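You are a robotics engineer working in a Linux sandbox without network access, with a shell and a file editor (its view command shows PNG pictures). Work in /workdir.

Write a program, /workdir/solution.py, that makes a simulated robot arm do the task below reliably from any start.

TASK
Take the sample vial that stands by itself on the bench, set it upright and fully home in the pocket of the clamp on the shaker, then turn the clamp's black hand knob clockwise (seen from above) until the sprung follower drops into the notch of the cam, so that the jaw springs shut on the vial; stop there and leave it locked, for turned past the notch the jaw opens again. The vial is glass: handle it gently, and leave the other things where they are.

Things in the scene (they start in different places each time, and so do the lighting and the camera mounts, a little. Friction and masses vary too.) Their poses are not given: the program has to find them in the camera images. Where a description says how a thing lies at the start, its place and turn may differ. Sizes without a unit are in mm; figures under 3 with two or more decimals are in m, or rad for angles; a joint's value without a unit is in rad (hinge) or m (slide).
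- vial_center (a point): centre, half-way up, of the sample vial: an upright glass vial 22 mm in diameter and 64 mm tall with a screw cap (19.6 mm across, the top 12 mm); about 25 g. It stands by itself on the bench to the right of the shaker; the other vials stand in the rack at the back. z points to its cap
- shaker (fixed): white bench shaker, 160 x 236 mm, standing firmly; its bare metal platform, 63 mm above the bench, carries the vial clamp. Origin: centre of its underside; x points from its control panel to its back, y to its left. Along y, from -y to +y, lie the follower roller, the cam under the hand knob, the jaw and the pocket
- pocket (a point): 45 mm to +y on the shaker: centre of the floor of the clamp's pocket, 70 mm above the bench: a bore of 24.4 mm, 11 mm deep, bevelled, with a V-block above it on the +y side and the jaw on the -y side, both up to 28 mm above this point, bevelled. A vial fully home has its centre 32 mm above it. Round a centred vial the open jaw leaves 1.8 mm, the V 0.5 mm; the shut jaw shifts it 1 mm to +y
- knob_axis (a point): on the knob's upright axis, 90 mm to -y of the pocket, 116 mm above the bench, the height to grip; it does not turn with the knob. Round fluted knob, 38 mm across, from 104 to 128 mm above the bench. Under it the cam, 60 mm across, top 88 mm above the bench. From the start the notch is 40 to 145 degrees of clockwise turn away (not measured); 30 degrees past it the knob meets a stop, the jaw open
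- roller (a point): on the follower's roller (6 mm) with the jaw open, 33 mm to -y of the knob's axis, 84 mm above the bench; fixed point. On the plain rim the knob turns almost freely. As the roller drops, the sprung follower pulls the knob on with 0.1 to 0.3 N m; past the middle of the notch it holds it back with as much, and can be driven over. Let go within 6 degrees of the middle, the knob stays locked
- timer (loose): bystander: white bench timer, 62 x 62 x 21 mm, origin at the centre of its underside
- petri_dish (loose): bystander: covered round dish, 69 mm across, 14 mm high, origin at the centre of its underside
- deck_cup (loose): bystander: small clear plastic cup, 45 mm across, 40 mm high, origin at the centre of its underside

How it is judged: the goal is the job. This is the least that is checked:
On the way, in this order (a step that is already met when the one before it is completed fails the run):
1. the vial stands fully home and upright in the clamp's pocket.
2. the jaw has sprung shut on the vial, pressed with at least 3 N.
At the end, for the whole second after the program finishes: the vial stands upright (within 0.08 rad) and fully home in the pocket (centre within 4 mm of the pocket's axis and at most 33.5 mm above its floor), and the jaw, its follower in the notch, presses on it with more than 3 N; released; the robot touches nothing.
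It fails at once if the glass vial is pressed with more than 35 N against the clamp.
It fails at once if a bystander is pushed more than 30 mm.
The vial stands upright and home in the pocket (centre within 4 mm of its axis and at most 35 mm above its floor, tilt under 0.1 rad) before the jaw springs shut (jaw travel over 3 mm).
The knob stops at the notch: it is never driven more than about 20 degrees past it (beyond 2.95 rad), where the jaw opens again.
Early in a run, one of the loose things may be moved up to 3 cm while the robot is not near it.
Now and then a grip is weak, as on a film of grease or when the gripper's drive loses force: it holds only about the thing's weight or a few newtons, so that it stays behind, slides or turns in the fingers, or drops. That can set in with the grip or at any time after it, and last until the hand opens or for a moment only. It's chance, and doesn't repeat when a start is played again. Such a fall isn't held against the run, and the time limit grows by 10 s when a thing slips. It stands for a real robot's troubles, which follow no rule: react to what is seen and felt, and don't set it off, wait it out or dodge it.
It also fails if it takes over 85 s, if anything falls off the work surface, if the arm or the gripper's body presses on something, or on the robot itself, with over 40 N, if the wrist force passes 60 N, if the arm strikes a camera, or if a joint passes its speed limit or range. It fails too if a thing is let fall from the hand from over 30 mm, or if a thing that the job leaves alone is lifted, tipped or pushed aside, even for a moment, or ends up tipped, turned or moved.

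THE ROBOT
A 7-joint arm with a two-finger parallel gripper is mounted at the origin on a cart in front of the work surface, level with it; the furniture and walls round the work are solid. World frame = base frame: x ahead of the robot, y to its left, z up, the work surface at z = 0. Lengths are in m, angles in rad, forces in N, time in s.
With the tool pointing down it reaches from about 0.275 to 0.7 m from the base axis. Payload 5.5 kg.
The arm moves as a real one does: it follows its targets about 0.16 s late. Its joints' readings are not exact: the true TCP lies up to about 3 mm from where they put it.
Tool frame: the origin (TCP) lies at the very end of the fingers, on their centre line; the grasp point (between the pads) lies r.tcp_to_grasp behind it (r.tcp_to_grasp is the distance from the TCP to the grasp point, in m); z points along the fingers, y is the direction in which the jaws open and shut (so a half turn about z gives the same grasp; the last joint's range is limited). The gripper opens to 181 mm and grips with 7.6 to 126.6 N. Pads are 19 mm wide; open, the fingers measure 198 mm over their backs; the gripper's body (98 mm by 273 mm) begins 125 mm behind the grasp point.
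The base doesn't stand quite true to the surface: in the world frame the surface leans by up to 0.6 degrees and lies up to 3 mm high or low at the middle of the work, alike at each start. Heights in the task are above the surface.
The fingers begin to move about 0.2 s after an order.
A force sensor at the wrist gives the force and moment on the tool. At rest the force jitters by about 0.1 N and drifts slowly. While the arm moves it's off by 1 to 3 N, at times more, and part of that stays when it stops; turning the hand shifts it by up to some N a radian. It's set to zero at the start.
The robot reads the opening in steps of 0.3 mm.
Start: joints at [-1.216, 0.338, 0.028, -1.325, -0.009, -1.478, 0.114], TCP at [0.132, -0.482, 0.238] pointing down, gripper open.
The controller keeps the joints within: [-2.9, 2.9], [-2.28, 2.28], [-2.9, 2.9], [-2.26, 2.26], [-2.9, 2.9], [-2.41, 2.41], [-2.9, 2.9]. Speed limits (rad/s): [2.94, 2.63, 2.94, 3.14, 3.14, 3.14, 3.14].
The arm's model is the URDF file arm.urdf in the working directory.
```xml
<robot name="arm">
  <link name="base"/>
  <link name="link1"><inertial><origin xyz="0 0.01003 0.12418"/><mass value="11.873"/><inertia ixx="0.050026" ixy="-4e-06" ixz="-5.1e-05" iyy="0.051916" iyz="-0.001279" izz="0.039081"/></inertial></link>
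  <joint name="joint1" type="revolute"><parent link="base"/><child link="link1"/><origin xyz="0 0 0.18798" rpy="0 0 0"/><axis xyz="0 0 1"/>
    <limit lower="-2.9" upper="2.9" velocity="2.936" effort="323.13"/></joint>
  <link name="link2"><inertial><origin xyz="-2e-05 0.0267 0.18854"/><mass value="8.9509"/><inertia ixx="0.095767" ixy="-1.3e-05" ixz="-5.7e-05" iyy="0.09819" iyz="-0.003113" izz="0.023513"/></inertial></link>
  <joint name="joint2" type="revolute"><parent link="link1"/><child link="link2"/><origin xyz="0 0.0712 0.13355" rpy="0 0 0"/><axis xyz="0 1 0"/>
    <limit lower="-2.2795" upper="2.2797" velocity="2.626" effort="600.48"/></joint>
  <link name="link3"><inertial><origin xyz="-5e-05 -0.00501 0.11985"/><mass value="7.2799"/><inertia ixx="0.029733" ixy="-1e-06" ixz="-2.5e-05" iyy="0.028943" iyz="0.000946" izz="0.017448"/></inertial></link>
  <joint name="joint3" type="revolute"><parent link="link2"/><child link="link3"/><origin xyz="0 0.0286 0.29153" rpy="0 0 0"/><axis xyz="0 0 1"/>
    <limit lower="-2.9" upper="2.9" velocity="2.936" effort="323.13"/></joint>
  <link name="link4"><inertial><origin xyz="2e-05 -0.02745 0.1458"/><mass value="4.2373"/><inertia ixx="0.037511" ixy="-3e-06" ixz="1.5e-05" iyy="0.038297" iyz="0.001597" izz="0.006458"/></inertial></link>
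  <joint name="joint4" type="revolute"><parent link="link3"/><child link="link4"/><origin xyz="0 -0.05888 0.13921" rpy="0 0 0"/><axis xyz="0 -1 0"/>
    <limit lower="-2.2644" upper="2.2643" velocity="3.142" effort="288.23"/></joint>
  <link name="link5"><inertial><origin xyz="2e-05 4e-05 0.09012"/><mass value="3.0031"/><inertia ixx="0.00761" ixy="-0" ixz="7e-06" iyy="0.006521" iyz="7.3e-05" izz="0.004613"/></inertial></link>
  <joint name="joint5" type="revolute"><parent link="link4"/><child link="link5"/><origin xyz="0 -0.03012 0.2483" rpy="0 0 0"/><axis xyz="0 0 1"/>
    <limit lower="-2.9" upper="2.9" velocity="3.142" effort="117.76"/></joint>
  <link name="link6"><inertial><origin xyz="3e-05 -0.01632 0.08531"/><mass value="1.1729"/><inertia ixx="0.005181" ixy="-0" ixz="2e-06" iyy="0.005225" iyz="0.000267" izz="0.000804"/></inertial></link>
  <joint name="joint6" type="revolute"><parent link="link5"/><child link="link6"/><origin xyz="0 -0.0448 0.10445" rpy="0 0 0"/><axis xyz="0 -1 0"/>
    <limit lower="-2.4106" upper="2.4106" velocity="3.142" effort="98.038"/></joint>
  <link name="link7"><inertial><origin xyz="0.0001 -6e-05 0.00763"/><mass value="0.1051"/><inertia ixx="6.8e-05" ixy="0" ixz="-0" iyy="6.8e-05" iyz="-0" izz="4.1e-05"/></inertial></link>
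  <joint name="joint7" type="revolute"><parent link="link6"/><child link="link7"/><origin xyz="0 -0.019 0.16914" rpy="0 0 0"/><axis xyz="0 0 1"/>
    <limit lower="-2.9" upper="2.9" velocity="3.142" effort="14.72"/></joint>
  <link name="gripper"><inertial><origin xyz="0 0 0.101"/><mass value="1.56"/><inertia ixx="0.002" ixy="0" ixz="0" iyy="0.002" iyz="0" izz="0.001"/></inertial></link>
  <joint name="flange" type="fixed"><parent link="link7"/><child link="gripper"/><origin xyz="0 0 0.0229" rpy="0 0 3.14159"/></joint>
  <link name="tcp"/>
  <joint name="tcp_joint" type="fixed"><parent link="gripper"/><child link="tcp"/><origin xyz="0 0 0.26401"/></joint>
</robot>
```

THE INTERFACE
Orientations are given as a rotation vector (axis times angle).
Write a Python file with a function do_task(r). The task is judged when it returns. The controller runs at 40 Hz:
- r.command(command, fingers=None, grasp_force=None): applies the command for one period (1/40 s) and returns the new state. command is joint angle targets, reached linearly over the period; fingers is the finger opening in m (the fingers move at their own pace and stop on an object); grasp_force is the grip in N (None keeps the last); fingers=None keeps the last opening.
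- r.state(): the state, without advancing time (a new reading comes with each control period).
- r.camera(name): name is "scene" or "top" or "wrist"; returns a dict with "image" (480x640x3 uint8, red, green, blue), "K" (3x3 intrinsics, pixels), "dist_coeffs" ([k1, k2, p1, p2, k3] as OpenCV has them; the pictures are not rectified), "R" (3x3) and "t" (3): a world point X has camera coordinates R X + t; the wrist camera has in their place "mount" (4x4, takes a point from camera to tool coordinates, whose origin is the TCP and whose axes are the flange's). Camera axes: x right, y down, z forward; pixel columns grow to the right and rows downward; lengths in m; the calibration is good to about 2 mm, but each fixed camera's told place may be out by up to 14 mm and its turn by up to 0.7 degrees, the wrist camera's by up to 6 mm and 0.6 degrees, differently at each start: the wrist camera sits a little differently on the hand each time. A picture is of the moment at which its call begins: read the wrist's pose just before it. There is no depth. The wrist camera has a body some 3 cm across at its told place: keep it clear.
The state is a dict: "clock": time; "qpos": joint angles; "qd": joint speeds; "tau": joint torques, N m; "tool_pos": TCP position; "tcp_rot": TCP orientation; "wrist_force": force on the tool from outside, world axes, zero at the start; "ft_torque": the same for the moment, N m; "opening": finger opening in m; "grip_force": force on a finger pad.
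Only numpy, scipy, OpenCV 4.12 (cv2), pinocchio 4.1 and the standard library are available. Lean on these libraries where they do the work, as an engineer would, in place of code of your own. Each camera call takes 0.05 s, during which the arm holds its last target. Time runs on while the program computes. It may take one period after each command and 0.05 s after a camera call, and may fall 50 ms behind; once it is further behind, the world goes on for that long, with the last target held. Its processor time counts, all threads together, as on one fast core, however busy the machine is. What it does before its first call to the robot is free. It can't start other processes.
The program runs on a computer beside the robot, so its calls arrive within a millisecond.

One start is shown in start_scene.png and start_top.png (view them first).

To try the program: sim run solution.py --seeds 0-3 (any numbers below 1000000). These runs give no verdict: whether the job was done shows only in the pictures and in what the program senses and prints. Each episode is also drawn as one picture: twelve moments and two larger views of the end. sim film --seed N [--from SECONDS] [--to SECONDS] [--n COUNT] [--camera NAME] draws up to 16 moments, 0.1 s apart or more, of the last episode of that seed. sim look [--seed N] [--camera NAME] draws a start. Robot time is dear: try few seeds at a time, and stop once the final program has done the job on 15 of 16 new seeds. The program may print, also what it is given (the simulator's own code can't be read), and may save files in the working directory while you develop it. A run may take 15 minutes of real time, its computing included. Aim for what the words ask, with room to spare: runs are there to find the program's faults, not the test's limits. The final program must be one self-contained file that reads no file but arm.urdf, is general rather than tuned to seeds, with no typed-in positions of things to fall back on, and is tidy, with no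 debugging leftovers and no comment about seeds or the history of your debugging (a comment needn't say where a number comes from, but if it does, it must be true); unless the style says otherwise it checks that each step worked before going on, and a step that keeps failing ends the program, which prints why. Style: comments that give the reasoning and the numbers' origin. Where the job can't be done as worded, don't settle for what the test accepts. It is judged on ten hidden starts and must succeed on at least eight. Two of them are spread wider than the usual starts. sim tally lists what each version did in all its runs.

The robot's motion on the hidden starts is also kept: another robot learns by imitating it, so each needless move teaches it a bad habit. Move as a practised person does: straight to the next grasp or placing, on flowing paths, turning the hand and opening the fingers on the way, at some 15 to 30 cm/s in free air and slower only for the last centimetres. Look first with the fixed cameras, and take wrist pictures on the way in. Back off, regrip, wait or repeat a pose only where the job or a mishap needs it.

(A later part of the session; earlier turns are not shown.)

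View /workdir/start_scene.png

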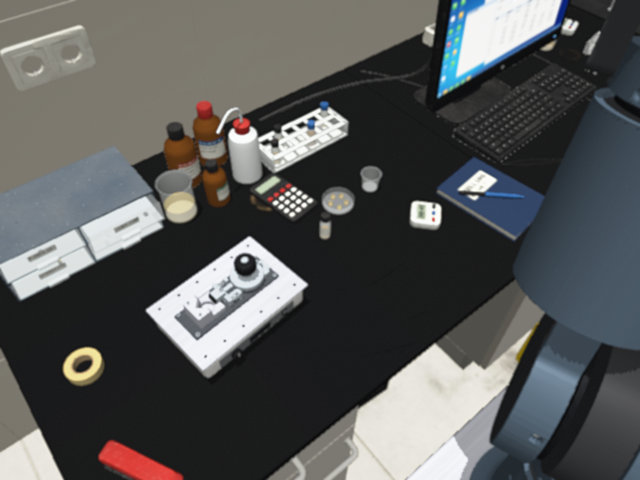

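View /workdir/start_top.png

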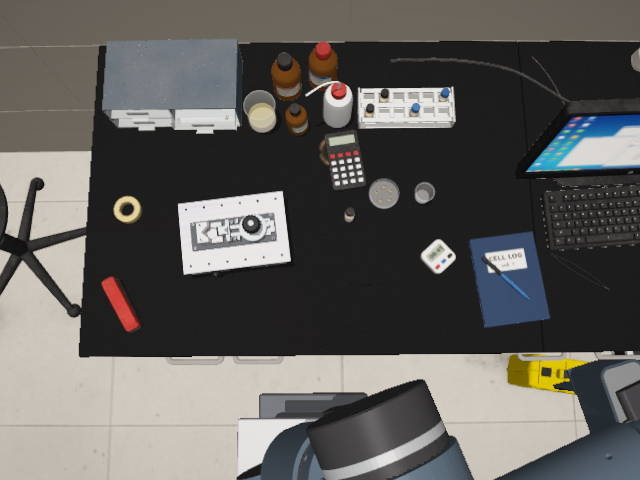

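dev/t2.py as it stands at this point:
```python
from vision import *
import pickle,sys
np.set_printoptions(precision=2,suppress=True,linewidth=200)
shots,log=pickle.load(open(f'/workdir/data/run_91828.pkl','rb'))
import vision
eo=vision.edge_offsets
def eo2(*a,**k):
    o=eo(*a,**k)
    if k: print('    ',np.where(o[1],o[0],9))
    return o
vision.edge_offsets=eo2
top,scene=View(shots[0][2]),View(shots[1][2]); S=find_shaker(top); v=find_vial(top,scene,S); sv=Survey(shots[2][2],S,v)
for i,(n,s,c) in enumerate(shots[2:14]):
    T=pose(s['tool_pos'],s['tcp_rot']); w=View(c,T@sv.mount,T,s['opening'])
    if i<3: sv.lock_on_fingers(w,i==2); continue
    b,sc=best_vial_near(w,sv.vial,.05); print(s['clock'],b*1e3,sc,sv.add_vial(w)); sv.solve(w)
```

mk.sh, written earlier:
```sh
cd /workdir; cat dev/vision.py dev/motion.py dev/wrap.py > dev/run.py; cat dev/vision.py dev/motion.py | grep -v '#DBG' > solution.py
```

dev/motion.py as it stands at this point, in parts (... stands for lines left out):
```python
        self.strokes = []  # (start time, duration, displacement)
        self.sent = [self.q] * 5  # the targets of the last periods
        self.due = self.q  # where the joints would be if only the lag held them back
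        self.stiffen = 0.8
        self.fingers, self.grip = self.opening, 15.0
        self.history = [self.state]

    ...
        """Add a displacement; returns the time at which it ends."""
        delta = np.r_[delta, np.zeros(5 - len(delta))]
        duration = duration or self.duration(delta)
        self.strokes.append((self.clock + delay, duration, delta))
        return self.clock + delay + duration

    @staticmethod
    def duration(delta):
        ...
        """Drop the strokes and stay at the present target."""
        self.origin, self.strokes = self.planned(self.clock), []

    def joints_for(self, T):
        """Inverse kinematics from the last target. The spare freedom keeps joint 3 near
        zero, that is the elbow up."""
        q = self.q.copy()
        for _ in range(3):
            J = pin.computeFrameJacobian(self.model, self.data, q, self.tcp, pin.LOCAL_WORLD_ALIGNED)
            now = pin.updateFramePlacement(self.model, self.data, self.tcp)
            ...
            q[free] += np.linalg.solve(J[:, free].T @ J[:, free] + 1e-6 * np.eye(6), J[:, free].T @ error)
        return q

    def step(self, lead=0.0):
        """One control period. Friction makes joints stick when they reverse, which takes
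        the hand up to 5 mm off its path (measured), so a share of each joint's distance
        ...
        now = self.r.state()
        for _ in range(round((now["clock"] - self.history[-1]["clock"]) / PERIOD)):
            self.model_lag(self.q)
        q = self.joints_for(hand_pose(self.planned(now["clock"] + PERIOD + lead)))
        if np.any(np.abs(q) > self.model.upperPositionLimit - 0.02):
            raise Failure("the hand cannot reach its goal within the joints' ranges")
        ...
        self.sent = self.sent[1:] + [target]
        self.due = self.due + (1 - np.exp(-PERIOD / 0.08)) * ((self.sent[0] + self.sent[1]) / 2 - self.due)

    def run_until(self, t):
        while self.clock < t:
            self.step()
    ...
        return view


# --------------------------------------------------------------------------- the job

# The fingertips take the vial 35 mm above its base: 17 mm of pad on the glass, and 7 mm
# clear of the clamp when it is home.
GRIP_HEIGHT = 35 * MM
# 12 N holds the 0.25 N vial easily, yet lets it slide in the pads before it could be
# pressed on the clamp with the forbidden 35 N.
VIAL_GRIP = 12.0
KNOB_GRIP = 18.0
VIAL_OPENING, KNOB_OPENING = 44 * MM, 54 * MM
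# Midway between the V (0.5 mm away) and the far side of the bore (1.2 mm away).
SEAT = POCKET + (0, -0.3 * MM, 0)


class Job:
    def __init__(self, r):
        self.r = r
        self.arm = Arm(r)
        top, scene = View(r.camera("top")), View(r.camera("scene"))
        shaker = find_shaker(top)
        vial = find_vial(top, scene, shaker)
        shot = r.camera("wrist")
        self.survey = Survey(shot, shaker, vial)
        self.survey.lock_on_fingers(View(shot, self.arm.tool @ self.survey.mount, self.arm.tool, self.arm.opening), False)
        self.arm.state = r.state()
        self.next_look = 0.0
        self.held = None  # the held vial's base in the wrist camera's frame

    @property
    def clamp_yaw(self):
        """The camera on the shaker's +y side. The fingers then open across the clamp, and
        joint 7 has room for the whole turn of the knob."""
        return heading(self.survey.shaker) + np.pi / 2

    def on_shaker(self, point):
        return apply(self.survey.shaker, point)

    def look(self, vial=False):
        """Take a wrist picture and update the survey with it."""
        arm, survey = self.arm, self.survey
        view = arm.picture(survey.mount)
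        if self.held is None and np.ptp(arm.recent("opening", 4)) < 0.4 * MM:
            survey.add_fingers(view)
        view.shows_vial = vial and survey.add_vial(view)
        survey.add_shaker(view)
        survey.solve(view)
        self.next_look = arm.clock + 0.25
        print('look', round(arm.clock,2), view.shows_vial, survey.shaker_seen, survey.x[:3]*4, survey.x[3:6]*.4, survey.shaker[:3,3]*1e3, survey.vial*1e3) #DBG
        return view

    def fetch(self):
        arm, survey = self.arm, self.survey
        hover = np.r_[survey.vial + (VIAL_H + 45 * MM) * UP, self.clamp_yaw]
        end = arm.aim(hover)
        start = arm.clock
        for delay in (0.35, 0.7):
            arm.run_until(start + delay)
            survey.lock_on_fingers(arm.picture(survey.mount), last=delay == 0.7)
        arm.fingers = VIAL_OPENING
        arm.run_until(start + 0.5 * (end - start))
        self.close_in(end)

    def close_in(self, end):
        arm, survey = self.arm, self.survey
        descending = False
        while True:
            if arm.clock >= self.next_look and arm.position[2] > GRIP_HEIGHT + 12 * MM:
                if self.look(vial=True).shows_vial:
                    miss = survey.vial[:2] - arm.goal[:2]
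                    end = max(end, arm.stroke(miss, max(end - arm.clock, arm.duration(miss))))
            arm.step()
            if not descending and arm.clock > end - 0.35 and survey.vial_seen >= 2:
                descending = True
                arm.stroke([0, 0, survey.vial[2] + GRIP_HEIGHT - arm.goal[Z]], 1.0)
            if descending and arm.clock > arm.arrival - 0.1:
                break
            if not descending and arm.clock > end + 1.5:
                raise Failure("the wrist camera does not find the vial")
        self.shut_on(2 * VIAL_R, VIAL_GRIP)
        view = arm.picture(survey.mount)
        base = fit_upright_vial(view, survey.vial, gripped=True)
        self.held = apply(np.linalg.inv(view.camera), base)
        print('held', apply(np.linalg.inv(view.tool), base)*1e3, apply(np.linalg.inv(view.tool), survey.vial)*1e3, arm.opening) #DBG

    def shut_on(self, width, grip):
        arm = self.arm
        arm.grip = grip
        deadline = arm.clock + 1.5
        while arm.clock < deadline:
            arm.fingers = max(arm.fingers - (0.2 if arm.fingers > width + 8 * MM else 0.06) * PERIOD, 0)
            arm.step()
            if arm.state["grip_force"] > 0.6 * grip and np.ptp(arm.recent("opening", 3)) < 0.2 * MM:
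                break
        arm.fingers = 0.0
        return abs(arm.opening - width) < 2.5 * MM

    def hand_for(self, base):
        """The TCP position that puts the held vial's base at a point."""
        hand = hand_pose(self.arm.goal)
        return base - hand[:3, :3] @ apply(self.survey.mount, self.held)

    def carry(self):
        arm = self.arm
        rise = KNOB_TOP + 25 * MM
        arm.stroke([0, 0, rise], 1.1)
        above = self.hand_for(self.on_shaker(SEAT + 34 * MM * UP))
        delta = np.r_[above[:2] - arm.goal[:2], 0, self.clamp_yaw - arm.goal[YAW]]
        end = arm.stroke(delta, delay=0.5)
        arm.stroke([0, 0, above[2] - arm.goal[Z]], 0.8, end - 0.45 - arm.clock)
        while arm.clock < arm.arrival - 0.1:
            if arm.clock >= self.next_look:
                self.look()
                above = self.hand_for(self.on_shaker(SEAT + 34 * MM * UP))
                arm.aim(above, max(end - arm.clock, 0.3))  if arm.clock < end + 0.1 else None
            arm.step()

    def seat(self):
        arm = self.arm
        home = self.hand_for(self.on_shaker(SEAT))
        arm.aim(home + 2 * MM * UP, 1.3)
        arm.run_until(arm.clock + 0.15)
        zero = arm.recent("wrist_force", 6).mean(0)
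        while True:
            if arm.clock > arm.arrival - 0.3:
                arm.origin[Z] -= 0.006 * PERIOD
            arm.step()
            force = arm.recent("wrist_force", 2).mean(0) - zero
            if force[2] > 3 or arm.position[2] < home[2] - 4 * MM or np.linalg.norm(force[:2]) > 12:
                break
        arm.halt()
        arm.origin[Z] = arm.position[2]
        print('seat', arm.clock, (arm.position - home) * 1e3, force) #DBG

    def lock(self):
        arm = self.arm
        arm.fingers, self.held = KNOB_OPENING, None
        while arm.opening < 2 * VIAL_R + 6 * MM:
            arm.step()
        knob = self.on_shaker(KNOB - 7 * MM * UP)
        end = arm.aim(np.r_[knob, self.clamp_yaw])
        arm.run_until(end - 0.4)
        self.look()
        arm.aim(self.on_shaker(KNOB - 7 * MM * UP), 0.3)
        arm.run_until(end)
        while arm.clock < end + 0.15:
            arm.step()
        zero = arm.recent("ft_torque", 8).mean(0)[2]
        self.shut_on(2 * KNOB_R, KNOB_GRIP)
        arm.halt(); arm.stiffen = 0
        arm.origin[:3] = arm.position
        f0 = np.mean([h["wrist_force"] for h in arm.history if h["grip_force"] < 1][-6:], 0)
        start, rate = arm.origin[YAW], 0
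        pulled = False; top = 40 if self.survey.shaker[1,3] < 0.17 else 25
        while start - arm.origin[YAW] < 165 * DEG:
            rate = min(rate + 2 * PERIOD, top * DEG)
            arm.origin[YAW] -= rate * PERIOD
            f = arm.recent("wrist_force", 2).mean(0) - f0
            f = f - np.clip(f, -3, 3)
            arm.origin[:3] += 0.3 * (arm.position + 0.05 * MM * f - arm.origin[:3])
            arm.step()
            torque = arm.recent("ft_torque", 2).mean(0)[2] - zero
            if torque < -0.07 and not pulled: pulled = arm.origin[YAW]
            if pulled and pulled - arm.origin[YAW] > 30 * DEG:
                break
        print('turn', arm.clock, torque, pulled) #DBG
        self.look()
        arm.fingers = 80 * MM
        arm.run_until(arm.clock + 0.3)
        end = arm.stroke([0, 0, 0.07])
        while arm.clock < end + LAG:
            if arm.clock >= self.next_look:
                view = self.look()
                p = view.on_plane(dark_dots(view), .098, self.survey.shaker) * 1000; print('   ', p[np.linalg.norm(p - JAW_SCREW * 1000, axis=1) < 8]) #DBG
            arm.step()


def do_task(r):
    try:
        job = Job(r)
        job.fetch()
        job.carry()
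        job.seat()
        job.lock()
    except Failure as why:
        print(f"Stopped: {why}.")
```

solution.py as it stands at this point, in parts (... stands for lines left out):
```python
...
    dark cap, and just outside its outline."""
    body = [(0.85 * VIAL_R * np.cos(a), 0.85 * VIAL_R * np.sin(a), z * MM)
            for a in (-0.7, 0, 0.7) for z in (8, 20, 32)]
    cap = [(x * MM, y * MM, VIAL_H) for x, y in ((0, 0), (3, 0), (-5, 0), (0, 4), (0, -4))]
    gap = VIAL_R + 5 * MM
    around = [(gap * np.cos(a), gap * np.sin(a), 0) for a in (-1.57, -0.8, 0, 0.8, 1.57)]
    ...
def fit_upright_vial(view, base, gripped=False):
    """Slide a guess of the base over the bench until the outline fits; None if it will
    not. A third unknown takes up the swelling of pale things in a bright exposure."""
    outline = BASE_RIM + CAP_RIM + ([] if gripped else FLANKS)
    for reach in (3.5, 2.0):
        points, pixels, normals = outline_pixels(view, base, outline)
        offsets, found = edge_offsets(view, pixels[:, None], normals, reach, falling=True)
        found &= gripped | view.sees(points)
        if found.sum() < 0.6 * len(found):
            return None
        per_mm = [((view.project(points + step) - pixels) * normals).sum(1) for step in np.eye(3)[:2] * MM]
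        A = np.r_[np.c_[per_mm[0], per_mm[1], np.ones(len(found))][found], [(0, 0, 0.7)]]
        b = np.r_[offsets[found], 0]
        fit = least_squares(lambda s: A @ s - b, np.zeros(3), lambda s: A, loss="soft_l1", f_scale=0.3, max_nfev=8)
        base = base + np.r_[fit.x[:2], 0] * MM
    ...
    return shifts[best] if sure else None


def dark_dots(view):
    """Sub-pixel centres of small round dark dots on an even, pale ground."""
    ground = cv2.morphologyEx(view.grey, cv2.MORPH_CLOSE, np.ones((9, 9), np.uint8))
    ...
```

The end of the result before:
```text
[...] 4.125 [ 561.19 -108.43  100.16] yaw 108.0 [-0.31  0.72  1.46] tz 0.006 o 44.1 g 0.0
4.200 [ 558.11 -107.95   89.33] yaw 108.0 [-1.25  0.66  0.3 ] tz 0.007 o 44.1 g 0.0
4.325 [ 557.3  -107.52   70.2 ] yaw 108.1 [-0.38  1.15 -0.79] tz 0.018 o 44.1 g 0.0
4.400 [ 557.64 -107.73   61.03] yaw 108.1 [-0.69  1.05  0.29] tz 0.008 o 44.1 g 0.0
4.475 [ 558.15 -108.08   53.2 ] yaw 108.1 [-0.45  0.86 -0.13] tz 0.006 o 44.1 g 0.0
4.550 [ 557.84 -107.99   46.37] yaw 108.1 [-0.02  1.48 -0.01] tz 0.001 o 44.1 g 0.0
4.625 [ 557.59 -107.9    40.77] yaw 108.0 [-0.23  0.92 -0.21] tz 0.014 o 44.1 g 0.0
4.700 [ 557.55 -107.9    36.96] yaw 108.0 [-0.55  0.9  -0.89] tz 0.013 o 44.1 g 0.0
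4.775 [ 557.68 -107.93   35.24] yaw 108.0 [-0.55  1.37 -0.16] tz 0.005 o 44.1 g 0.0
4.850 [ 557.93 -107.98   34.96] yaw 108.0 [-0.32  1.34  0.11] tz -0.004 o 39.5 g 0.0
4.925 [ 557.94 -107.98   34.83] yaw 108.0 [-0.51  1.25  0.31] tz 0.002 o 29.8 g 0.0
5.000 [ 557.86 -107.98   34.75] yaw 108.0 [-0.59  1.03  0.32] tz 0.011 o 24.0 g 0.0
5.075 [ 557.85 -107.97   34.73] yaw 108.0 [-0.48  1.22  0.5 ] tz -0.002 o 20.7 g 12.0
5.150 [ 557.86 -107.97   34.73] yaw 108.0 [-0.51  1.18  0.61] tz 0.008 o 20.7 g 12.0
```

```bash
cd /workdir; cat > dev/t2.py <<'E'
from vision import *
import pickle,sys
np.set_printoptions(precision=1,suppress=True,linewidth=200)
shots,log=pickle.load(open(f'/workdir/data/run_{sys.argv[1]}.pkl','rb'))
import vision
eo=vision.edge_offsets
def eo2(*a,**k):
    o=eo(*a,**k)
    if k: print('    ',np.where(o[1],o[0],9))
    return o
vision.edge_offsets=eo2
top,scene=View(shots[0][2]),View(shots[1][2]); S=find_shaker(top); v=find_vial(top,scene,S); sv=Survey(shots[2][2],S,v)
for i,(n,s,c) in enumerate(shots[2:15]):
    T=pose(s['tool_pos'],s['tcp_rot']); w=View(c,T@sv.mount,T,s['opening'])
    if i<3: sv.lock_on_fingers(w,i==2); continue
    b,sc=best_vial_near(w,sv.vial,.065); print(s['clock'],b*1e3,sc,sv.add_vial(w)); sv.solve(w)
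E
python dev/t2.py 88e02
```

```text
1.65 [ 535.9 -128.5    0. ] 4.074999 False
     [-2.7  9.   9.   9.   9.   3.1  2.6  1.5  0.6  9.   9.   9.   9.   9.  -2.7 -0.9  1.6  1.8  9.  -0.4 -0.5 -0.4]
1.975 [ 560.7 -108.2    0. ] 100.36796 False
     [-0.2 -0.6 -1.4 -1.8 -2.  -1.8 -1.2 -0.3  0.9 -0.6 -1.5 -2.4 -2.5 -2.6 -2.3 -1.5  0.3  0.3  0.2  1.4  1.4  1.4]
     [-0.3 -1.   9.   9.   9.   9.   9.  -1.   0.2 -0.6 -1.2  9.  -1.6  9.  -1.4 -0.8  0.6  0.5  0.5  0.9  0.9  0.9]
2.3 [ 559.9 -109.     0. ] 117.56865 False
     [ 0.  -1.8 -2.5  9.  -3.   9.  -2.8 -2.1 -0.5 -1.9 -3.1  9.   9.   9.  -2.6 -1.1  1.2  1.2  1.2  0.8  0.7  0.5]
     [-0.4  9.   9.   9.   9.   9.   9.   9.  -0.2 -1.4  9.   9.   9.   9.   9.  -1.5  0.8  0.7  0.8  1.2  1.1  0.9]
2.625 [ 559.2 -111.2    0. ] 108.74327 False
     [-2.2  9.   2.5  2.8  3.   2.9  2.8  9.  -1.7 -1.7  9.   9.   9.   9.   9.  -1.7  0.7  0.7  0.6  0.8  0.9  0.9]
     [ 0.2  0.4  0.5  0.4  0.5  0.5  0.6  0.6  0.4 -0.5 -1.1 -1.2 -1.2 -1.1 -0.9 -0.4  0.3  0.5  0.6  0.2  0.3  0.5]
2.95 [ 559.2 -111.2    0. ] 111.35029 True
     [-1.3 -2.7  9.   9.   9.   9.   9.   9.  -1.9 -2.3  9.   9.   9.   9.  -2.9 -1.3  1.2  1.3  9.   0.4  0.4  0.2]
3.275 [ 558.6 -111.7    0. ] 112.860916 False
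     [-0.6 -2.3 -2.9  9.   2.7  2.6  9.  -2.4 -0.7 -1.6 -2.8  9.   9.   9.  -2.7 -1.3  1.   1.   0.8  0.7  0.9  0.8]
     [-0.   0.1  0.4  0.5  0.4  0.4  0.4  0.4 -0.1 -0.3 -0.8 -1.  -1.1 -1.  -0.8 -0.2  0.5  0.6  0.7  0.2  0.4  0.5]
3.6 [ 558.6 -110.9   -0. ] 117.06209 True
     [-0.4 -2.2 -2.8  9.   9.   9.  -2.9 -2.3 -0.4 -1.8 -2.9  9.   9.   9.  -2.8 -1.4  1.1  1.1  0.9  0.9  0.8  0.6]
     [-0.9  9.   9.   9.   9.   9.   9.   1.3 -1.1 -1.4  9.   9.   9.   9.   9.  -1.1  0.8  0.9  0.8  0.8  0.8  0.8]
3.925 [ 558.7 -111.1   -0.2] 117.20789 False
     [-1.4 -2.7  2.7  3.   9.   9.   2.8 -2.8 -1.4 -2.1  9.   9.   9.   9.  -3.  -1.6  1.1  1.1  1.   0.7  0.7  0.6]
     [ 0.1  0.3  0.5  0.5  0.6  0.6  0.6  0.6  0.5 -0.5 -0.9 -1.  -1.2 -1.  -0.8 -0.4  0.4  0.6  0.6  0.2  0.5  0.5]
4.25 [ 558.7 -111.1   -0.2] 129.2154 True
     [ 9.   9.   9.   9.   9.   2.5  1.2 -0.2 -1.   9.   9.   9.  -2.9 -1.5  0.2  2.1  9.   9.   9.  -2.9  9.   9. ]
5.15 [ 555.7 -110.9   -0.2] 107.55867 False
```

```bash
cd /workdir; python - <<'E'
s=open('dev/vision.py').read()
s=s.replace('''    outline = BASE_RIM + CAP_RIM + ([] if gripped else FLANKS)
    for reach in (3.5, 2.0):
''','''    flanks = [] if gripped else FLANKS
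    # The cap's edge comes first: from a rough guess the label's edge would pass for the base.
    for outline, reach in ((CAP_RIM + flanks, 5.0), (CAP_RIM + flanks, 2.0), (BASE_RIM + CAP_RIM + flanks, 2.0)):
''').replace("if found.sum() < 0.6 * len(found):","if found.sum() < 0.55 * len(found):")
s=s.replace("[(0, 0, 0.7)]]\n        b = np.r_[offsets[found], 0]","np.diag([0.05, 0.05, 1.5])]\n        b = np.r_[offsets[found], 0, 0, 0]")
s=s.replace("((0, 0), (3, 0), (-5, 0), (0, 4), (0, -4))]","((0, 0), (7, 0), (-5, 0), (0, 5), (0, -5))]")
s=s.replace('''def dark_dots(view):''','''def find_lying_vial(view, shaker):
    """(score, centre, axis toward the cap) of the best vial lying on the bench, or None."""
    spots = small_pale_spots(view, VIAL_R) + (shaker[2, 3] + VIAL_R) * UP
    beside = (np.abs(apply(np.linalg.inv(shaker), spots)[:, :2]) > PLATFORM_HALF).any(1)
    spots = spots[beside & (np.linalg.norm(spots, axis=1) < 0.75)]
    if not len(spots):
        return None
    # The pale part is the middle of the glass; round it lies the dark bench.
    along, across = np.meshgrid([-16, -8, 0, 8, 16], [-5, 0, 5])
    inside = np.c_[along.ravel(), across.ravel()] * MM
    outside = np.array([(a, side * 17) for a in (-20, -7, 7, 20) for side in (-1, 1)] + [(-33, 0), (33, 0)]) * MM
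    angles = np.arange(0, np.pi, 5 * DEG)
    frames = np.array([[(np.cos(a), np.sin(a), 0), (-np.sin(a), np.cos(a), 0)] for a in angles])
    pale, dark = (sample(view.grey, view.project(spots[:, None, None] + part @ frames)) for part in (inside, outside))
    scores = pale.mean(2) - pale.std(2) - dark.mean(2) - dark.std(2)
    i, j = np.unravel_index(scores.argmax(), scores.shape)
    # Centre and direction from the moments of the pale patch, seen square on.
    grid = np.stack(np.meshgrid(np.arange(-40, 41), np.arange(-17, 18)), -1) * MM
    patch = sample(view.colour, view.project(spots[i] + grid @ frames[j]))
    mask = patch.mean(2) > (pale[i, j].min() + np.median(dark[i, j])) / 2
    if scores[i, j] < 30 or not 500 < mask.sum() < 1500:
        return None
    middle = grid[mask].mean(0)
    direction = np.linalg.eigh(np.cov(grid[mask].T))[1][:, 1]
    # The yellowish label is on the half next to the cap.
    yellow = (patch[..., 0] - patch[..., 2])[mask] / patch.mean(2)[mask]
    direction *= np.sign((grid[mask] - middle) @ direction @ yellow)
    axis = direction @ frames[j]
    return scores[i, j], spots[i] + middle @ frames[j] + (VIAL_H - GLASS_H) / 2 * axis, axis


def jaw_travel(view, shaker):
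    """How far the jaw has moved toward the pocket, by its screw; None if that is hidden."""
    dots = dark_dots(view)
    if not len(dots) or not view.sees(apply(shaker, JAW_SCREW + np.outer([0, 4 * MM], (0, 1, 0)))).all():
        return None
    across, travel, _ = (view.on_plane(dots, JAW_SCREW[2], shaker) - JAW_SCREW).T
    travel = travel[(np.abs(across) < 1.5 * MM) & (travel > -2 * MM) & (travel < 6 * MM)]
    return travel[0] if len(travel) else None


def dark_dots(view):''')
open('dev/vision.py','w').write(s)

s=open('dev/motion.py').read()
s=s[:s.index("# --------------------------------------------------------------------------- the job")]
a=s.index("    def halt"); b=s.index("    def joints_for")
s=s[:a]+'''    def brake(self, duration=0.3):
        """Give up the planned strokes and run out smoothly, on the second half of a
        minimum-jerk stroke whose peak speed is the present speed."""
        here = self.planned(self.clock)
        delta = (self.planned(self.clock + PERIOD) - here) / PERIOD * 2 * duration / 1.875
        self.origin, self.strokes = here - delta / 2, [(self.clock - duration, 2 * duration, delta)]

    def stay(self):
        """Make the hand's present place the target. Against a fixed thing, any distance
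        left would wind the joint servos up to tens of newtons (measured)."""
        self.origin, self.strokes = np.r_[self.position, self.planned(self.clock)[3:]], []
        self.stiffen = 0.0

'''+s[b:]
s=s.replace("        self.strokes.append((self.clock + delay, duration, delta))\n","        self.strokes.append((self.clock + delay, duration, delta))\n        self.stiffen = 0.8\n")
s=s.replace("self.stiffen = 0.8\n        self.fingers","self.stiffen = 0.0\n        self.fingers")
s=s.replace('''    def joints_for(self, T):
        """Inverse kinematics from the last target. The spare freedom keeps joint 3 near
        zero, that is the elbow up."""
        q = self.q.copy()
''','''    def joints_for(self, T, q):
        """Inverse kinematics from nearby joint angles. Joint 3 is left as it is, which
        keeps the elbow up and the solution unique."""
        q = q.copy()
''').replace("PERIOD + lead)))","PERIOD + lead)), self.q)")
s=s.replace('''    def step(self''','''    def can_follow(self, waypoints):
        """Whether a path from here is within the joints' ranges and clear of singularities."""
        q, last = self.q, self.goal
        for point in waypoints:
            for p in np.linspace(last, point, 13)[1:]:
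                q, before = self.joints_for(hand_pose(p), q), q
                if np.abs(q - before).max() > 0.4 or np.any(np.abs(q) > self.model.upperPositionLimit - 0.08):
                    return False
            last = point
        return True

    def step(self''')
s=s.replace('''    def run_until''','''    def force(self):
        return self.recent("wrist_force", 2).mean(0)

    def run_until''')
s+='''# --------------------------------------------------------------------------- the job

# The fingertips take the vial 35 mm above its base: 17 mm of pad on the glass, and 7 mm
# clear of the clamp when it is home.
GRIP_HEIGHT = 35 * MM
HOVER = VIAL_H + 45 * MM  # fingertips over the vial, before they go down
# 12 N holds the 0.25 N vial easily, yet it slides in the pads at about 19 N (measured),
# long before it could be pressed on the clamp with the forbidden 35 N.
VIAL_GRIP = 12.0
KNOB_GRIP = 18.0  # slips at about 0.75 N m (measured), over three times the rim's drag
VIAL_OPENING = 2 * VIAL_R + 18 * MM
KNOB_OPENING = 2 * KNOB_R + 16 * MM
# Midway between the V (0.5 mm away) and the far side of the bore (1.2 mm away).
SEAT = POCKET + (0, -0.3 * MM, 0)
KNOB_HOLD = KNOB - 7 * MM * UP  # fingertips 5 mm above the knob's lower edge

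# How the knob feels (measured). On the rim it drags with a ripple of 3.75 degrees. The drag
# falls away as the roller drops, the notch's middle comes 10 degrees after that, and 2
# degrees further on the follower begins to hold the knob back.
RIPPLE = 3.75 * DEG
DROP_TO_MIDDLE = 9.7 * DEG
MIDDLE_TO_FLANK = 2.5 * DEG
KNOB_RATE = 35 * DEG  # the drop is felt about 5 degrees before the middle: one lag's travel
FIRST_DROP, LAST_DROP = 25 * DEG, 150 * DEG  # the notch is 40 to 145 degrees away (task)
TRIES = 4


class Mishap(Exception):
    """A step went wrong in a way that can be put right."""


class Job:
    def __init__(self, r):
        self.r = r
        self.arm = arm = Arm(r)
        top, scene = View(r.camera("top")), View(r.camera("scene"))
        shaker = find_shaker(top)
        vial = find_vial(top, scene, shaker)
        shot = r.camera("wrist")
        self.survey = Survey(shot, shaker, vial)
        self.survey.lock_on_fingers(View(shot, arm.tool @ self.survey.mount, arm.tool, arm.opening), last=False)
        arm.state = r.state()
        self.next_look = 0.0
        self.grasp = None  # tool pose, and the vial's base in the camera's frame, when it was gripped
        self.slide = 0.0  # how far the vial has since moved up in the fingers
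        self.rim_drag = self.rim_peak = None
        self.knob_turned = 0.0

    @property
    def clamp_yaw(self):
        """The camera on the shaker's +y side. The fingers then open across the clamp, and
        joint 7 has room for the whole turn of the knob."""
        return heading(self.survey.shaker) + np.pi / 2

    def on_shaker(self, point):
        return apply(self.survey.shaker, point)

    def look(self, vial=False):
        """Take a wrist picture and update the survey with it."""
        arm, survey = self.arm, self.survey
        view = arm.picture(survey.mount)
        if arm.state["grip_force"] < 1 and np.ptp(arm.recent("opening", 4)) < 0.4 * MM:
            survey.add_fingers(view)
        if vial:
            survey.add_vial(view)
        survey.add_shaker(view)
        survey.solve(view)
        self.next_look = arm.clock + 0.25
        print('look', round(arm.clock,2), survey.vial_seen, survey.shaker_seen, survey.x[:3]*4, survey.x[3:6]*.4, survey.shaker[:3,3]*1e3, survey.vial*1e3) #DBG
        return view

    def shut_on(self, width, grip):
        """Close the fingers, slowly over the last 8 mm so as not to knock the thing, and
        tell whether they stopped on something of that width."""
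        arm = self.arm
        arm.grip, deadline = grip, arm.clock + 1.5
        while arm.clock < deadline:
            arm.fingers = max(arm.fingers - (0.2 if arm.fingers > width + 8 * MM else 0.06) * PERIOD, 0)
            if arm.opening < width + 5 * MM:
                arm.stay()
            arm.step()
            if arm.state["grip_force"] > 0.05 and np.ptp(arm.recent("opening", 3)) < 0.2 * MM:
                break
        arm.fingers = 0.0
        return abs(arm.opening - width) < 2.5 * MM

    def let_go(self, opening):
        arm = self.arm
        held, arm.fingers, deadline = arm.opening, opening, arm.clock + 1.0
        while arm.opening < min(held + 5 * MM, opening - MM) and arm.clock < deadline:
            arm.step()
        self.grasp, self.slide = None, 0.0

    def move_to(self, goal):
        self.arm.run_until(self.arm.aim(goal))

    def lower_to_touch(self, floor):
        """Go down at 15 mm/s until something is felt or the TCP is at the height floor."""
        arm = self.arm
        arm.run_until(arm.arrival + LAG)
        zero = arm.force()
        while arm.force()[2] - zero[2] < 2.5 and arm.position[2] > floor:
            arm.origin[Z] -= 15 * MM * PERIOD
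            arm.step()
        arm.stay()

    # ---- the vial

    def place_vial(self):
        self.set_out()
        for _ in range(TRIES):
            try:
                self.pick_up()
                self.carry()
                self.seat()
                return
            except Mishap as what:
                print(f"Mishap at {self.arm.clock:.1f} s: {what}.")
            if self.recover_vial():
                return
        raise Failure(f"the vial could not be set in the pocket in {TRIES} tries")

    def set_out(self):
        """Start toward the vial. The fingers stay wide for the first pictures, because
        their spread is what shows the camera's height on the hand."""
        arm, survey = self.arm, self.survey
        start, end = arm.clock, arm.aim(np.r_[survey.vial + HOVER * UP, self.clamp_yaw])
        for delay, last in ((0.35, False), (0.7, True)):
            arm.run_until(start + delay)
            survey.lock_on_fingers(arm.picture(survey.mount), last)
        arm.fingers = VIAL_OPENING
        arm.run_until((start + end) / 2)

    def pick_up(self):
        """Steer the running approach onto the vial, go down and grip it."""
        arm, survey = self.arm, self.survey
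        over, down = arm.arrival, None  # when the hand is over the vial, and when it is down
        while down is None or arm.clock < down - 0.1:
            if arm.clock >= self.next_look and arm.position[2] > GRIP_HEIGHT + 15 * MM:
                self.look(vial=True)
                miss = survey.vial[:2] - arm.goal[:2]
                end = arm.stroke(miss, max(over - arm.clock, arm.duration(miss)))
                if np.linalg.norm(miss) > 5 * MM:
                    if down is not None:
                        raise Mishap("the vial is not where it was")
                    over = end
                if down is not None:
                    arm.stroke([0, 0, survey.vial[2] + GRIP_HEIGHT - arm.goal[Z]], max(down - arm.clock, 0.3))
            arm.step()
            # Begun 0.65 s early, the descent reaches the cap with under 2 mm left to go sideways.
            if down is None and arm.clock > over - 0.65 and survey.vial_seen >= 2:
                down = arm.stroke([0, 0, survey.vial[2] + GRIP_HEIGHT - arm.goal[Z]], 1.05)
                zero = arm.force()
            if down is None and arm.clock > over + 1.0:
                raise Mishap("the wrist camera does not show the vial standing there")
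            if down is not None and arm.force()[2] - zero[2] > 8:
                arm.stay()
                raise Mishap("the fingers met something on the way down")
        if not self.shut_on(2 * VIAL_R, VIAL_GRIP):
            raise Mishap("the fingers did not close on the vial")
        view = arm.picture(survey.mount)
        base = fit_upright_vial(view, survey.vial, gripped=True)
        base = survey.vial if base is None else base
        self.grasp, self.glass_width = (view.tool, apply(np.linalg.inv(view.camera), base)), arm.opening
        print('held', round(arm.clock,2), self.held*1e3, apply(np.linalg.inv(view.tool), survey.vial)*1e3, base is survey.vial, survey.vial_seen) #DBG

    @property
    def held(self):
        """The vial's base in the tool frame: where its line of sight met the bench when it
        was gripped. The bench's height keeps improving as the shaker comes into view."""
        tool, sight = self.grasp
        camera = tool @ self.survey.mount
        scale = (self.survey.vial[2] - camera[2, 3]) / (camera[2, :3] @ sight)
        return apply(self.survey.mount, scale * sight) - self.slide * UP

    def hand_for(self, base):
        """The TCP position that puts the held vial's base at a point."""
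        return base - hand_pose(self.arm.goal)[:3, :3] @ self.held

    def watch_vial(self, view):
        """Note how far the vial has slid in the fingers; False if it is not seen in them."""
        shift = cap_shift(view, apply(view.tool, self.held), -view.tool[:3, 2], (-32 * MM, 32 * MM))
        print('look   shift', shift and round(shift*1e3,1)) #DBG
        if shift is not None and abs(shift) > 3 * MM:  # less may be noise: 1 mm is 0.4 px
            self.slide += shift
        return shift is not None

    def holds_vial(self):
        return self.grasp is not None and self.arm.opening > CAP_R

    def carry(self):
        """One arch from the bench over the knob to just above the clamp."""
        arm, survey = self.arm, self.survey
        start = arm.position
        mouth = SEAT + (CLAMP_TOP - POCKET[2] + 8 * MM) * UP
        arm.stroke([0, 0, KNOB_TOP + 25 * MM], 1.1)
        goal = self.hand_for(self.on_shaker(mouth))
        across = np.r_[goal[:2] - arm.goal[:2], 0, self.clamp_yaw - arm.goal[YAW]]
        length = arm.duration(across)
        # By 0.65 s the vial is 10 cm up, and a stroke's first sixth covers only 3 % of its way.
        over = arm.stroke(across, length, max(0.65 - length / 6, 0.25))
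        # The last third of the time covers a fifth of the way: the knob is then behind.
        arm.stroke([0, 0, goal[2] - arm.goal[Z]], length / 3 + 0.4, over - length / 3 - arm.clock)
        while arm.clock < over + 0.15:
            if arm.clock >= self.next_look:
                slide = self.slide
                self.watch_vial(self.look())
                arm.stroke([0, 0, slide - self.slide], 0.4)
                arm.aim(self.hand_for(self.on_shaker(mouth)), max(over - arm.clock, 0.3))
            arm.step()
            if not self.holds_vial():
                raise Mishap("the vial has left the fingers")
            # The cap is 2.4 mm narrower than the glass, so the opening tells of a long slide.
            weak = (abs(self.slide) > 0 or arm.opening < self.glass_width - 1.5 * MM
                    or arm.state["grip_force"] < VIAL_GRIP / 2)
            # Past half-way the pocket is the nearest place to put the vial down.
            if weak and np.linalg.norm(arm.position[:2] - start[:2]) < np.linalg.norm(across[:2]) / 2:
                raise Mishap("the grip on the vial is weak")
        if survey.shaker_seen < 2:
            raise Mishap("the wrist camera did not show the shaker's platform")

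    def seat(self):
        """Lower the vial into the pocket until it is felt on the floor."""
        arm = self.arm
        home = self.hand_for(self.on_shaker(SEAT))
        creep = arm.aim(home + 2 * MM * UP, 1.15) - 0.3
        zero = None
        while self.holds_vial():
            if arm.clock > creep:
                arm.origin[Z] -= 5 * MM * PERIOD
            arm.step()
            height = arm.position[2] - home[2]
            if zero is None or height > CLAMP_TOP - POCKET[2] + 2 * MM:
                zero = arm.recent("wrist_force", 4).mean(0)  # still in free air
            force = arm.force() - zero
            # A bevel may rub with a few newtons on the way in. In a weak grip the floor is
            # not felt at all, and the vial just slides up in the fingers.
            if force[2] > (3 if height < 3 * MM else 8) or np.linalg.norm(force[:2]) > 12 or height < -3 * MM:
                break
        arm.stay()
        view = arm.picture(self.survey.mount)
        if self.holds_vial():
            self.watch_vial(view)
            height = (apply(view.tool, self.held) - self.on_shaker(POCKET))[2]
            print('seat', round(arm.clock,2), (arm.position - home) * 1e3, force, height*1e3) #DBG
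            # The places where it can catch are 11 and 28 mm up.
            if height > 5 * MM:
                raise Mishap(f"the vial sticks {height / MM:.0f} mm above the pocket's floor")
        elif not self.vial_in_pocket(view):
            raise Mishap("the vial has left the fingers")
        self.let_go(KNOB_OPENING)

    def vial_in_pocket(self, view):
        floor = self.on_shaker(POCKET)
        cap = sample(view.grey, view.project(disc(floor + VIAL_H * UP, 6 * MM, 3 * MM)))
        metal = sample(view.grey, view.project(self.on_shaker(HOLES + (0, 10 * MM, 0))))
        return cap.max() < 0.55 * metal.max() and cap_shift(view, floor, UP, (-6 * MM, 6 * MM)) is not None

    # ---- putting things right

    def recover_vial(self):
        """Get the vial standing on the bench with the hand on its way to it, or tell (True)
        that it has ended up in the pocket."""
        arm, survey = self.arm, self.survey
        arm.brake()
        if self.holds_vial():
            self.put_back()
        lost = self.holds_vial() or self.grasp is not None
        self.let_go(VIAL_OPENING)
        near = np.linalg.norm(arm.goal[:2] - survey.vial[:2]) < 20 * MM
        if near and not lost and survey.vial_seen and arm.goal[Z] < VIAL_H + 10 * MM:
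            # Set down again under the hand: rise just enough to look and grip afresh.
            survey.forget_vial(survey.vial)
            arm.run_until(arm.aim(np.r_[arm.goal[:2], survey.vial[2] + VIAL_H + 15 * MM]) - 0.2)
            return False
        return self.search()

    def put_back(self):
        """Return the vial to where it stood, since a fresh grip is a sound one."""
        arm = self.arm
        place = self.grasp[0][:3, 3]
        goal = np.r_[place, heading(self.grasp[0])]
        # It may hang up to 29 mm lower than it was gripped.
        if np.linalg.norm(arm.goal[:2] - place[:2]) > 4 * MM:
            on_shaker = np.abs(apply(np.linalg.inv(self.survey.shaker), arm.goal[:3])[:2]) < PLATFORM_HALF + 20 * MM
            clear = (KNOB_TOP if on_shaker.all() else PLATFORM_Z) + GRIP_HEIGHT + 35 * MM
            if arm.goal[Z] < clear:
                arm.run_until(arm.stroke([0, 0, clear - arm.goal[Z]]) - 0.2)
            arm.run_until(arm.aim(np.r_[place[:2], arm.goal[Z], goal[YAW]]) - 0.25)
        if self.holds_vial():
            self.watch_vial(arm.picture(self.survey.mount))
            goal[Z] = min(place[2] + max(-self.slide, 0) + 6 * MM, arm.goal[Z])
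            end = arm.aim(goal)
            while arm.clock < end and self.holds_vial():
                arm.step()
        if self.holds_vial():
            self.lower_to_touch(place[2] - MM)
            self.let_go(VIAL_OPENING)

    def search(self):
        """Look for the vial from above: in the pocket (True), standing, or lying."""
        arm, survey = self.arm, self.survey
        arm.fingers = 150 * MM  # out of the camera's way
        arm.run_until(arm.stroke([0, 0, 0.2 - arm.goal[Z]]) + LAG)
        spot = survey.vial.copy()
        # From here, from over its old place, and from beside the shaker's far end.
        for vantage in (arm.goal[:2], spot[:2], self.on_shaker(POCKET)[:2]):
            arm.run_until(arm.aim(vantage) + LAG)
            view = self.look()
            if view.sees(self.on_shaker(POCKET)) and self.vial_in_pocket(view):
                arm.fingers = KNOB_OPENING
                return True
            standing = self.standing_vial(view)
            if standing is None and find_lying_vial(view, survey.shaker):
                standing = self.stand_up(spot)
            if standing is not None:
                survey.forget_vial(standing)
                arm.fingers = VIAL_OPENING
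                arm.aim(np.r_[standing + HOVER * UP, self.clamp_yaw, 0])
                return False
        raise Failure("the vial is neither in the pocket nor to be seen free on the bench")

    def standing_vial(self, view):
        bench = self.survey.vial[2] * UP
        spots = small_pale_spots(view, 20 * MM) + bench
        # Only in front of the rack, which stands beyond the arm's reach.
        spots = spots[np.linalg.norm(spots, axis=1) < 0.72]
        for score, base in sorted((best_vial_near(view, spot, 9 * MM)[::-1] for spot in spots), key=lambda f: -f[0]):
            base = fit_upright_vial(view, base) if score > 50 else None
            if base is not None:
                return base
        return None

    def resting_vial(self):
        """Centre and axis of the lying vial, once it has stopped rolling."""
        last, deadline = None, self.arm.clock + 8
        while self.arm.clock < deadline:
            found = find_lying_vial(self.look(), self.survey.shaker)
            if found and last and np.linalg.norm(found[1] - last[1]) < 0.7 * MM:
                return found[1:]
            last = found
            self.arm.run_until(self.arm.clock + 0.3)
        raise Failure("the fallen vial does not come to rest in view")

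    def hand_is_clear(self, p):
        """Whether the gripper's body and the camera stay off the shaker, above the loose
        things (40 mm) and short of the furniture beyond the arm's reach."""
        body = [(x, y, -0.136) for x in (-0.049, 0.049) for y in np.linspace(-0.137, 0.137, 9)]
        points = apply(hand_pose(p), np.array(body + [self.survey.mount[:3, 3] + (0.015, 0, 0.015)]))
        local = apply(np.linalg.inv(self.survey.shaker), points)
        over = (np.abs(local[:, :2]) < PLATFORM_HALF + 15 * MM).all(1)
        floor = np.where(over, np.where(np.abs(local[:, 0]) < 50 * MM, KNOB_TOP, PLATFORM_Z), 40 * MM)
        return np.all(local[:, 2] > floor + 12 * MM) and np.linalg.norm(points[:, :2], axis=1).max() < 0.76

    def plan_stand_up(self, centre, axis, spot):
        """Hand poses that take a lying vial with the hand leaning toward its cap and stand
        it on spot by leaning the other way, a quarter turn in all."""
        arm = self.arm
        plans = []
        for lean in np.array([30, -30, 45, -45]) * DEG:
            toward = -np.sign(lean) * axis
            yaw = np.arctan2(toward[1], toward[0])
            for turn in (0, 2 * np.pi, -2 * np.pi):
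                # The pad's lower corner 3 mm above the bench.
                take = np.r_[centre[:2], centre[2] - VIAL_R + 3 * MM + 9.5 * MM * np.sin(abs(lean)), yaw + turn, lean]
                base = apply(np.linalg.inv(hand_pose(take)), centre - VIAL_H / 2 * axis)
                for swing in np.arange(-180, 181, 45) * DEG:
                    put = np.r_[0, 0, 0, take[YAW] + swing, lean - np.sign(lean) * np.pi / 2]
                    put[:3] = spot - apply(hand_pose(put), base)
                    plans.append((abs(take[YAW] - arm.goal[YAW]) + abs(swing) + abs(lean), take, put))
        high = np.r_[0, 0, 0.12, 0, 0]
        for _, take, put in sorted(plans, key=lambda plan: plan[0]):
            if (self.hand_is_clear(take) and self.hand_is_clear(put)
                    and arm.can_follow([take + high, take, take + high, put + high, put, put + high])):
                return take, put, high
        raise Failure("the fallen vial lies where the hand cannot take it")

    def stand_up(self, spot):
        """Stand the lying vial on its old place, which is known to be free."""
        arm = self.arm
        for _ in range(2):
            centre, axis = self.resting_vial()
            beside = centre + np.outer([-27, -19, 19, 27], np.cross(UP, axis)) * MM
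            local = apply(np.linalg.inv(self.survey.shaker), beside)
            if (np.abs(local[:, :2]) < PLATFORM_HALF + 5 * MM).all(1).any():
                raise Failure("the fallen vial lies too close to the shaker for the fingers")
            take, put, high = self.plan_stand_up(centre, axis, spot)
            arm.fingers = VIAL_OPENING
            self.move_to(take + high)
            found = find_lying_vial(self.look(), self.survey.shaker)
            if found and np.linalg.norm(found[1] - centre) < 30 * MM:
                take[:2] = found[1][:2]
            arm.aim(take + 10 * MM * high / high[Z], 1.1)
            self.lower_to_touch(take[Z] + 0.5 * MM)
            if self.shut_on(2 * VIAL_R, VIAL_GRIP):
                arm.run_until(arm.aim(take + high) - 0.3)
                arm.run_until(arm.aim(put + high, 1.3 * arm.duration(put - take)) - 0.3)
            if arm.opening > CAP_R:
                arm.aim(put + 8 * MM * high / high[Z], 1.1)
                self.lower_to_touch(put[Z] - 8 * MM)
                self.let_go(KNOB_OPENING)
                arm.run_until(arm.aim(put + high) - 0.2)
                return spot
            self.let_go(150 * MM)
            self.move_to(np.r_[arm.goal[:2], 0.2, arm.goal[YAW], 0])
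        raise Failure("the fallen vial could not be picked up")

    # ---- the knob

    def lock_clamp(self):
        self.reach_knob()
        for _ in range(TRIES):
            if not self.shut_on(2 * KNOB_R, KNOB_GRIP):
                raise Failure("the fingers did not close on the knob")
            felt = self.turn_to_notch()
            if self.leave_if_locked(felt):
                return
            print(f"Mishap at {self.arm.clock:.1f} s: the jaw is still open, so the grip on the knob must have slipped.")
            self.return_to_knob()
        raise Failure(f"the jaw did not shut in {TRIES} tries")

    def reach_knob(self):
        """The open fingers pass either side of the vial and the knob, so a low arch will
        do. It keeps them off the V-block when the joints' friction makes the hand sag."""
        arm = self.arm
        goal = np.r_[self.on_shaker(KNOB_HOLD), self.clamp_yaw]
        rise = max(goal[Z] + 18 * MM - arm.goal[Z], 0)
        arm.stroke([0, 0, rise], 0.5)
        over = arm.stroke((goal - arm.goal[:4]) * (1, 1, 0, 1), delay=0.1)
        drop = goal[Z] - arm.goal[Z]
        end = arm.stroke([0, 0, drop], max(0.55, arm.duration(drop * UP)), over - 0.3 - arm.clock)
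        arm.run_until(over - 0.35)
        view = self.look()
        if not self.vial_in_pocket(view):
            print('not in pocket?') #DBG
        arm.aim(self.on_shaker(KNOB_HOLD), end - arm.clock)
        arm.run_until(end)
        print('knob', round(arm.clock,2), jaw_travel(view, self.survey.shaker)) #DBG

    def return_to_knob(self):
        """Go back to the knob, unwinding the wrist only if the rest of the turn needs it."""
        arm = self.arm
        room = arm.model.upperPositionLimit[6] - 0.1 - arm.q[6]
        unwind = max(LAST_DROP + DROP_TO_MIDDLE - self.knob_turned - room, 0)
        arm.fingers = KNOB_OPENING
        self.move_to(np.r_[self.on_shaker(KNOB_HOLD), arm.goal[YAW] + unwind])

    def turn_to_notch(self):
        """Turn clockwise into the middle of the notch; tell whether the notch was felt."""
        arm = self.arm
        zero = np.mean([s["ft_torque"][2] for s in arm.history[-40:] if s["grip_force"] == 0][-10:])
        start_yaw, start_q7 = arm.origin[YAW], arm.state["qpos"][6]
        angles, drags, smooth = [], [], []
        rate, middle, felt = 0.0, None, False
        while middle is None or angles[-1] < middle - 0.7 * DEG:
            rate = min(rate + 3 * PERIOD, KNOB_RATE)
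            arm.origin[YAW] = max(arm.origin[YAW] - rate * PERIOD, start_yaw - (middle or np.inf))
            arm.step()
            angle, drag = arm.state["qpos"][6] - start_q7, arm.state["ft_torque"][2] - zero
            angles.append(max([angle] + angles[-1:]))
            drags.append(drag)
            # The mean over exactly one ripple; it belongs to half a ripple ago.
            smooth.append(np.interp(angle - np.linspace(0, RIPPLE, 16, endpoint=False), angles, drags).mean())
            if self.rim_drag is None:
                if angle > FIRST_DROP - 5 * DEG:  # so far it can only have been the plain rim
                    rim = np.array(drags)[np.array(angles) > 5 * DEG]
                    print('rim', rim.mean(), rim.max(), rim.std()) #DBG
                    if rim.max() < 0.08:  # no ripple: the knob is not coming along
                        break
                    self.rim_drag, self.rim_peak = rim.mean(), rim.max()
            elif drag > (self.rim_peak * 1.3 + 0.03 if middle is None else self.rim_peak):
                middle, felt = angle - MIDDLE_TO_FLANK, True  # already on the far flank
                print('flank', angle/DEG, drag) #DBG
                break
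            elif middle is None and angle > 1.5 * RIPPLE and smooth[-1] < self.rim_drag - 0.07:
                middle, felt = angle - RIPPLE / 2 + DROP_TO_MIDDLE - 0.8 * DEG, True
                self.knob_turned += angle - 2 * RIPPLE
                print('drop', round(arm.clock,2), angle/DEG) #DBG
            elif middle is None and angle > LAST_DROP - self.knob_turned:
                self.knob_turned = 0.0  # it slipped somewhere, so how far it has come is unknown
                break
            if rate == KNOB_RATE and len(angles) > 40 and angles[-1] - angles[-20] < 0.2 * DEG:
                break  # the wrist has stalled
        arm.origin[YAW] = start_yaw - (angles[-1] if middle is None else middle)
        print('turn', round(arm.clock,2), middle and middle/DEG, np.array(drags[-8:])) #DBG
        return felt

    def leave_if_locked(self, felt):
        """Let go, and rise if the jaw is seen shut. If the fingers hide it, it comes into
        view as the hand rises and opens."""
        arm = self.arm
        arm.fingers = KNOB_OPENING
        arm.run_until(arm.clock + 0.1)
        travel = jaw_travel(self.look(), self.survey.shaker)
        self.let_go(KNOB_OPENING)
        # A shut jaw has come 2.8 mm (task) and a little more as its pad gives.
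        if not felt if travel is None else travel < 2 * MM:
            return False
        print('jaw', travel and travel*1e3) #DBG
        end = arm.stroke([0, 0, 70 * MM])
        if travel is None:
            arm.fingers = 110 * MM
        while arm.clock < end + LAG:
            if travel is None and arm.clock >= self.next_look:
                travel = jaw_travel(self.look(), self.survey.shaker)
                print('jaw', travel and travel*1e3) #DBG
            arm.step()
        print('jaw end', (jaw_travel(self.look(), self.survey.shaker) or np.nan)*1e3) #DBG
        if travel is None:
            print("The notch was felt, but the jaw could not be seen.")
        return travel is None or travel > 2 * MM


def do_task(r):
    try:
        job = Job(r)
        job.place_vial()
        job.lock_clamp()
        print("The vial is in the pocket and the clamp is locked.")
    except Failure as why:
        print(f"Stopped: {why}.")
'''
open('dev/motion.py','w').write(s)
E
python dev/t2.py 88e02 | grep -v '^   '; python dev/t2.py 91828 | grep -v '^   '; sh dev/mk.sh;  sim run dev/run.py --seeds 0-3
```

```text
1.65 [ 535.9 -128.5    0. ] 4.074999 False
1.975 [ 560.7 -108.2    0. ] 100.36796 True
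2.3 [ 560.  -109.2   -0. ] 117.2572 True
2.625 [ 559.2 -111.1   -1. ] 109.28357 True
2.95 [ 559.5 -111.9   -2.8] 111.3775 True
3.275 [ 558.8 -112.5   -3.1] 113.2641 True
3.6 [ 558.8 -111.8   -3.2] 118.085815 True
3.925 [ 558.8 -111.8   -3.2] 117.89163 True
4.25 [ 558.8 -111.7   -3.2] 129.70352 True
5.15 [ 555.8 -111.7   -3.3] 108.2115 False
1.4 [ 525.  -231.6   -0. ] 109.69134 True
1.725 [ 527.8 -229.3   -0. ] 133.95456 True
2.05 [ 525.4 -230.2   -0.1] 149.93349 True
2.375 [ 524.9 -232.7   -1.6] 145.94147 True
2.7 [ 525.  -233.5   -1.2] 140.6713 True
3.025 [ 525.  -233.4   -1.5] 166.00218 True
3.725 [ 523.6 -232.6   -2.2] 123.105255 False
3.8 [ 523.6 -232.6   -2.1] 122.97202 False
4.125 [ 519.1 -228.1   -2.1] 111.94957 False
4.45 [ 517.6 -246.1   -2.1] 112.319595 False
seed 0: ran (13.75 s, 0.05 s of it while the program computed)
  peaks (forces smoothed over 0.04 s; joint_speed as a share of its limit): {'wrist_N': 11.27, 'joint_speed': 0.41}
  printed:
    91828
    held 3.42 [ 0.26 -0.26 35.45] [-0.04 -0.33 35.45] False 5
    seat 7.4 [0.08 0.39 0.18] [-0.33  0.02  3.53] 0.18287093102183072
    knob 8.75 -0.00044661932888076517
    rim 0.13078840439039188 0.19477772052860734 0.0576859793549064
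    drop 10.97 53.57475877282166
    turn 11.25 60.599758772821666 [-0.04 -0.05 -0.07 -0.09 -0.03 -0.01 -0.01 -0.  ]
    jaw 2.7916493682750185
    jaw end 2.96524530307583
    The vial is in the pocket and the clamp is locked.
seed 1: ran (15.66 s, 0.06 s of it while the program computed)
  peaks (forces smoothed over 0.04 s; joint_speed as a share of its limit): {'wrist_N': 11.55, 'joint_speed': 0.43}
  printed:
    88e02
    held 3.9 [ 0.36 -0.25 35.59] [ 0.05 -0.26 35.59] False 5
    seat 7.83 [ 0.01  0.34 -0.16] [-0.05  0.06  3.57] -0.15319230980904985
    knob 9.18 -0.0003578638001169726
    rim 0.12507028752168844 0.19317593741686234 0.05983731983086886
    drop 12.88 105.21871146906985
    turn 13.15 112.24371146906984 [-0.04 -0.04  0.    0.01  0.02  0.03  0.03  0.01]
    jaw None
    jaw None
    jaw 3.274669006761627
    jaw end 3.18115387152694
    The vial is in the pocket and the clamp is locked.
seed 2: ran (14.37 s, 0.05 s of it while the program computed)
  peaks (forces smoothed over 0.04 s; joint_speed as a share of its limit): {'wrist_N': 28.13, 'joint_speed': 0.3}
  printed:
    31c02
    held 3.77 [ 0.05 -0.26 35.67] [-0.08 -0.67 35.67] False 5
    seat 7.38 [ 0.1   0.01 -1.11] [-0.85 -0.18  5.26] -1.107146121614222
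    knob 8.72 -0.0005412416179220031
    rim 0.12953609427907106 0.2107175217265955 0.06862277921692159
    drop 11.6 76.35148084757127
    turn 11.88 83.37648084757126 [-0.03 -0.03  0.01  0.04  0.04  0.05  0.04  0.05]
    jaw 3.45099507791833
    jaw end 3.2549583731905916
    The vial is in the pocket and the clamp is locked.
seed 3: ran (14.72 s, 0.05 s of it while the program computed)
  peaks (forces smoothed over 0.04 s; joint_speed as a share of its limit): {'wrist_N': 12.36, 'joint_speed': 0.32}
  printed:
    a34e2
    held 4.28 [ 0.25 -0.2  35.47] [-0.06 -0.51 35.47] False 4
    seat 7.4 [-0.03  0.63  0.88] [-0.85 -0.15  7.02] 0.9033507240887584
    knob 8.75 -0.00034768299807950986
    rim 0.1302014174994327 0.21013058151407532 0.0621738449782488
    drop 11.95 87.74750120700641
    turn 12.22 94.7725012070064 [-0.04 -0.06 -0.05  0.01  0.02  0.02  0.03  0.03]
    jaw 3.349184625627305
    jaw end 3.1460780018755936
    The vial is in the pocket and the clamp is locked.
seed 0 drawn, picture: /workdir/pics/film_23_0.png
seed 1 drawn, picture: /workdir/pics/film_23_1.png
seed 2 drawn, picture: /workdir/pics/film_23_2.png
seed 3 drawn, picture: /workdir/pics/film_23_3.png
4 run
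```

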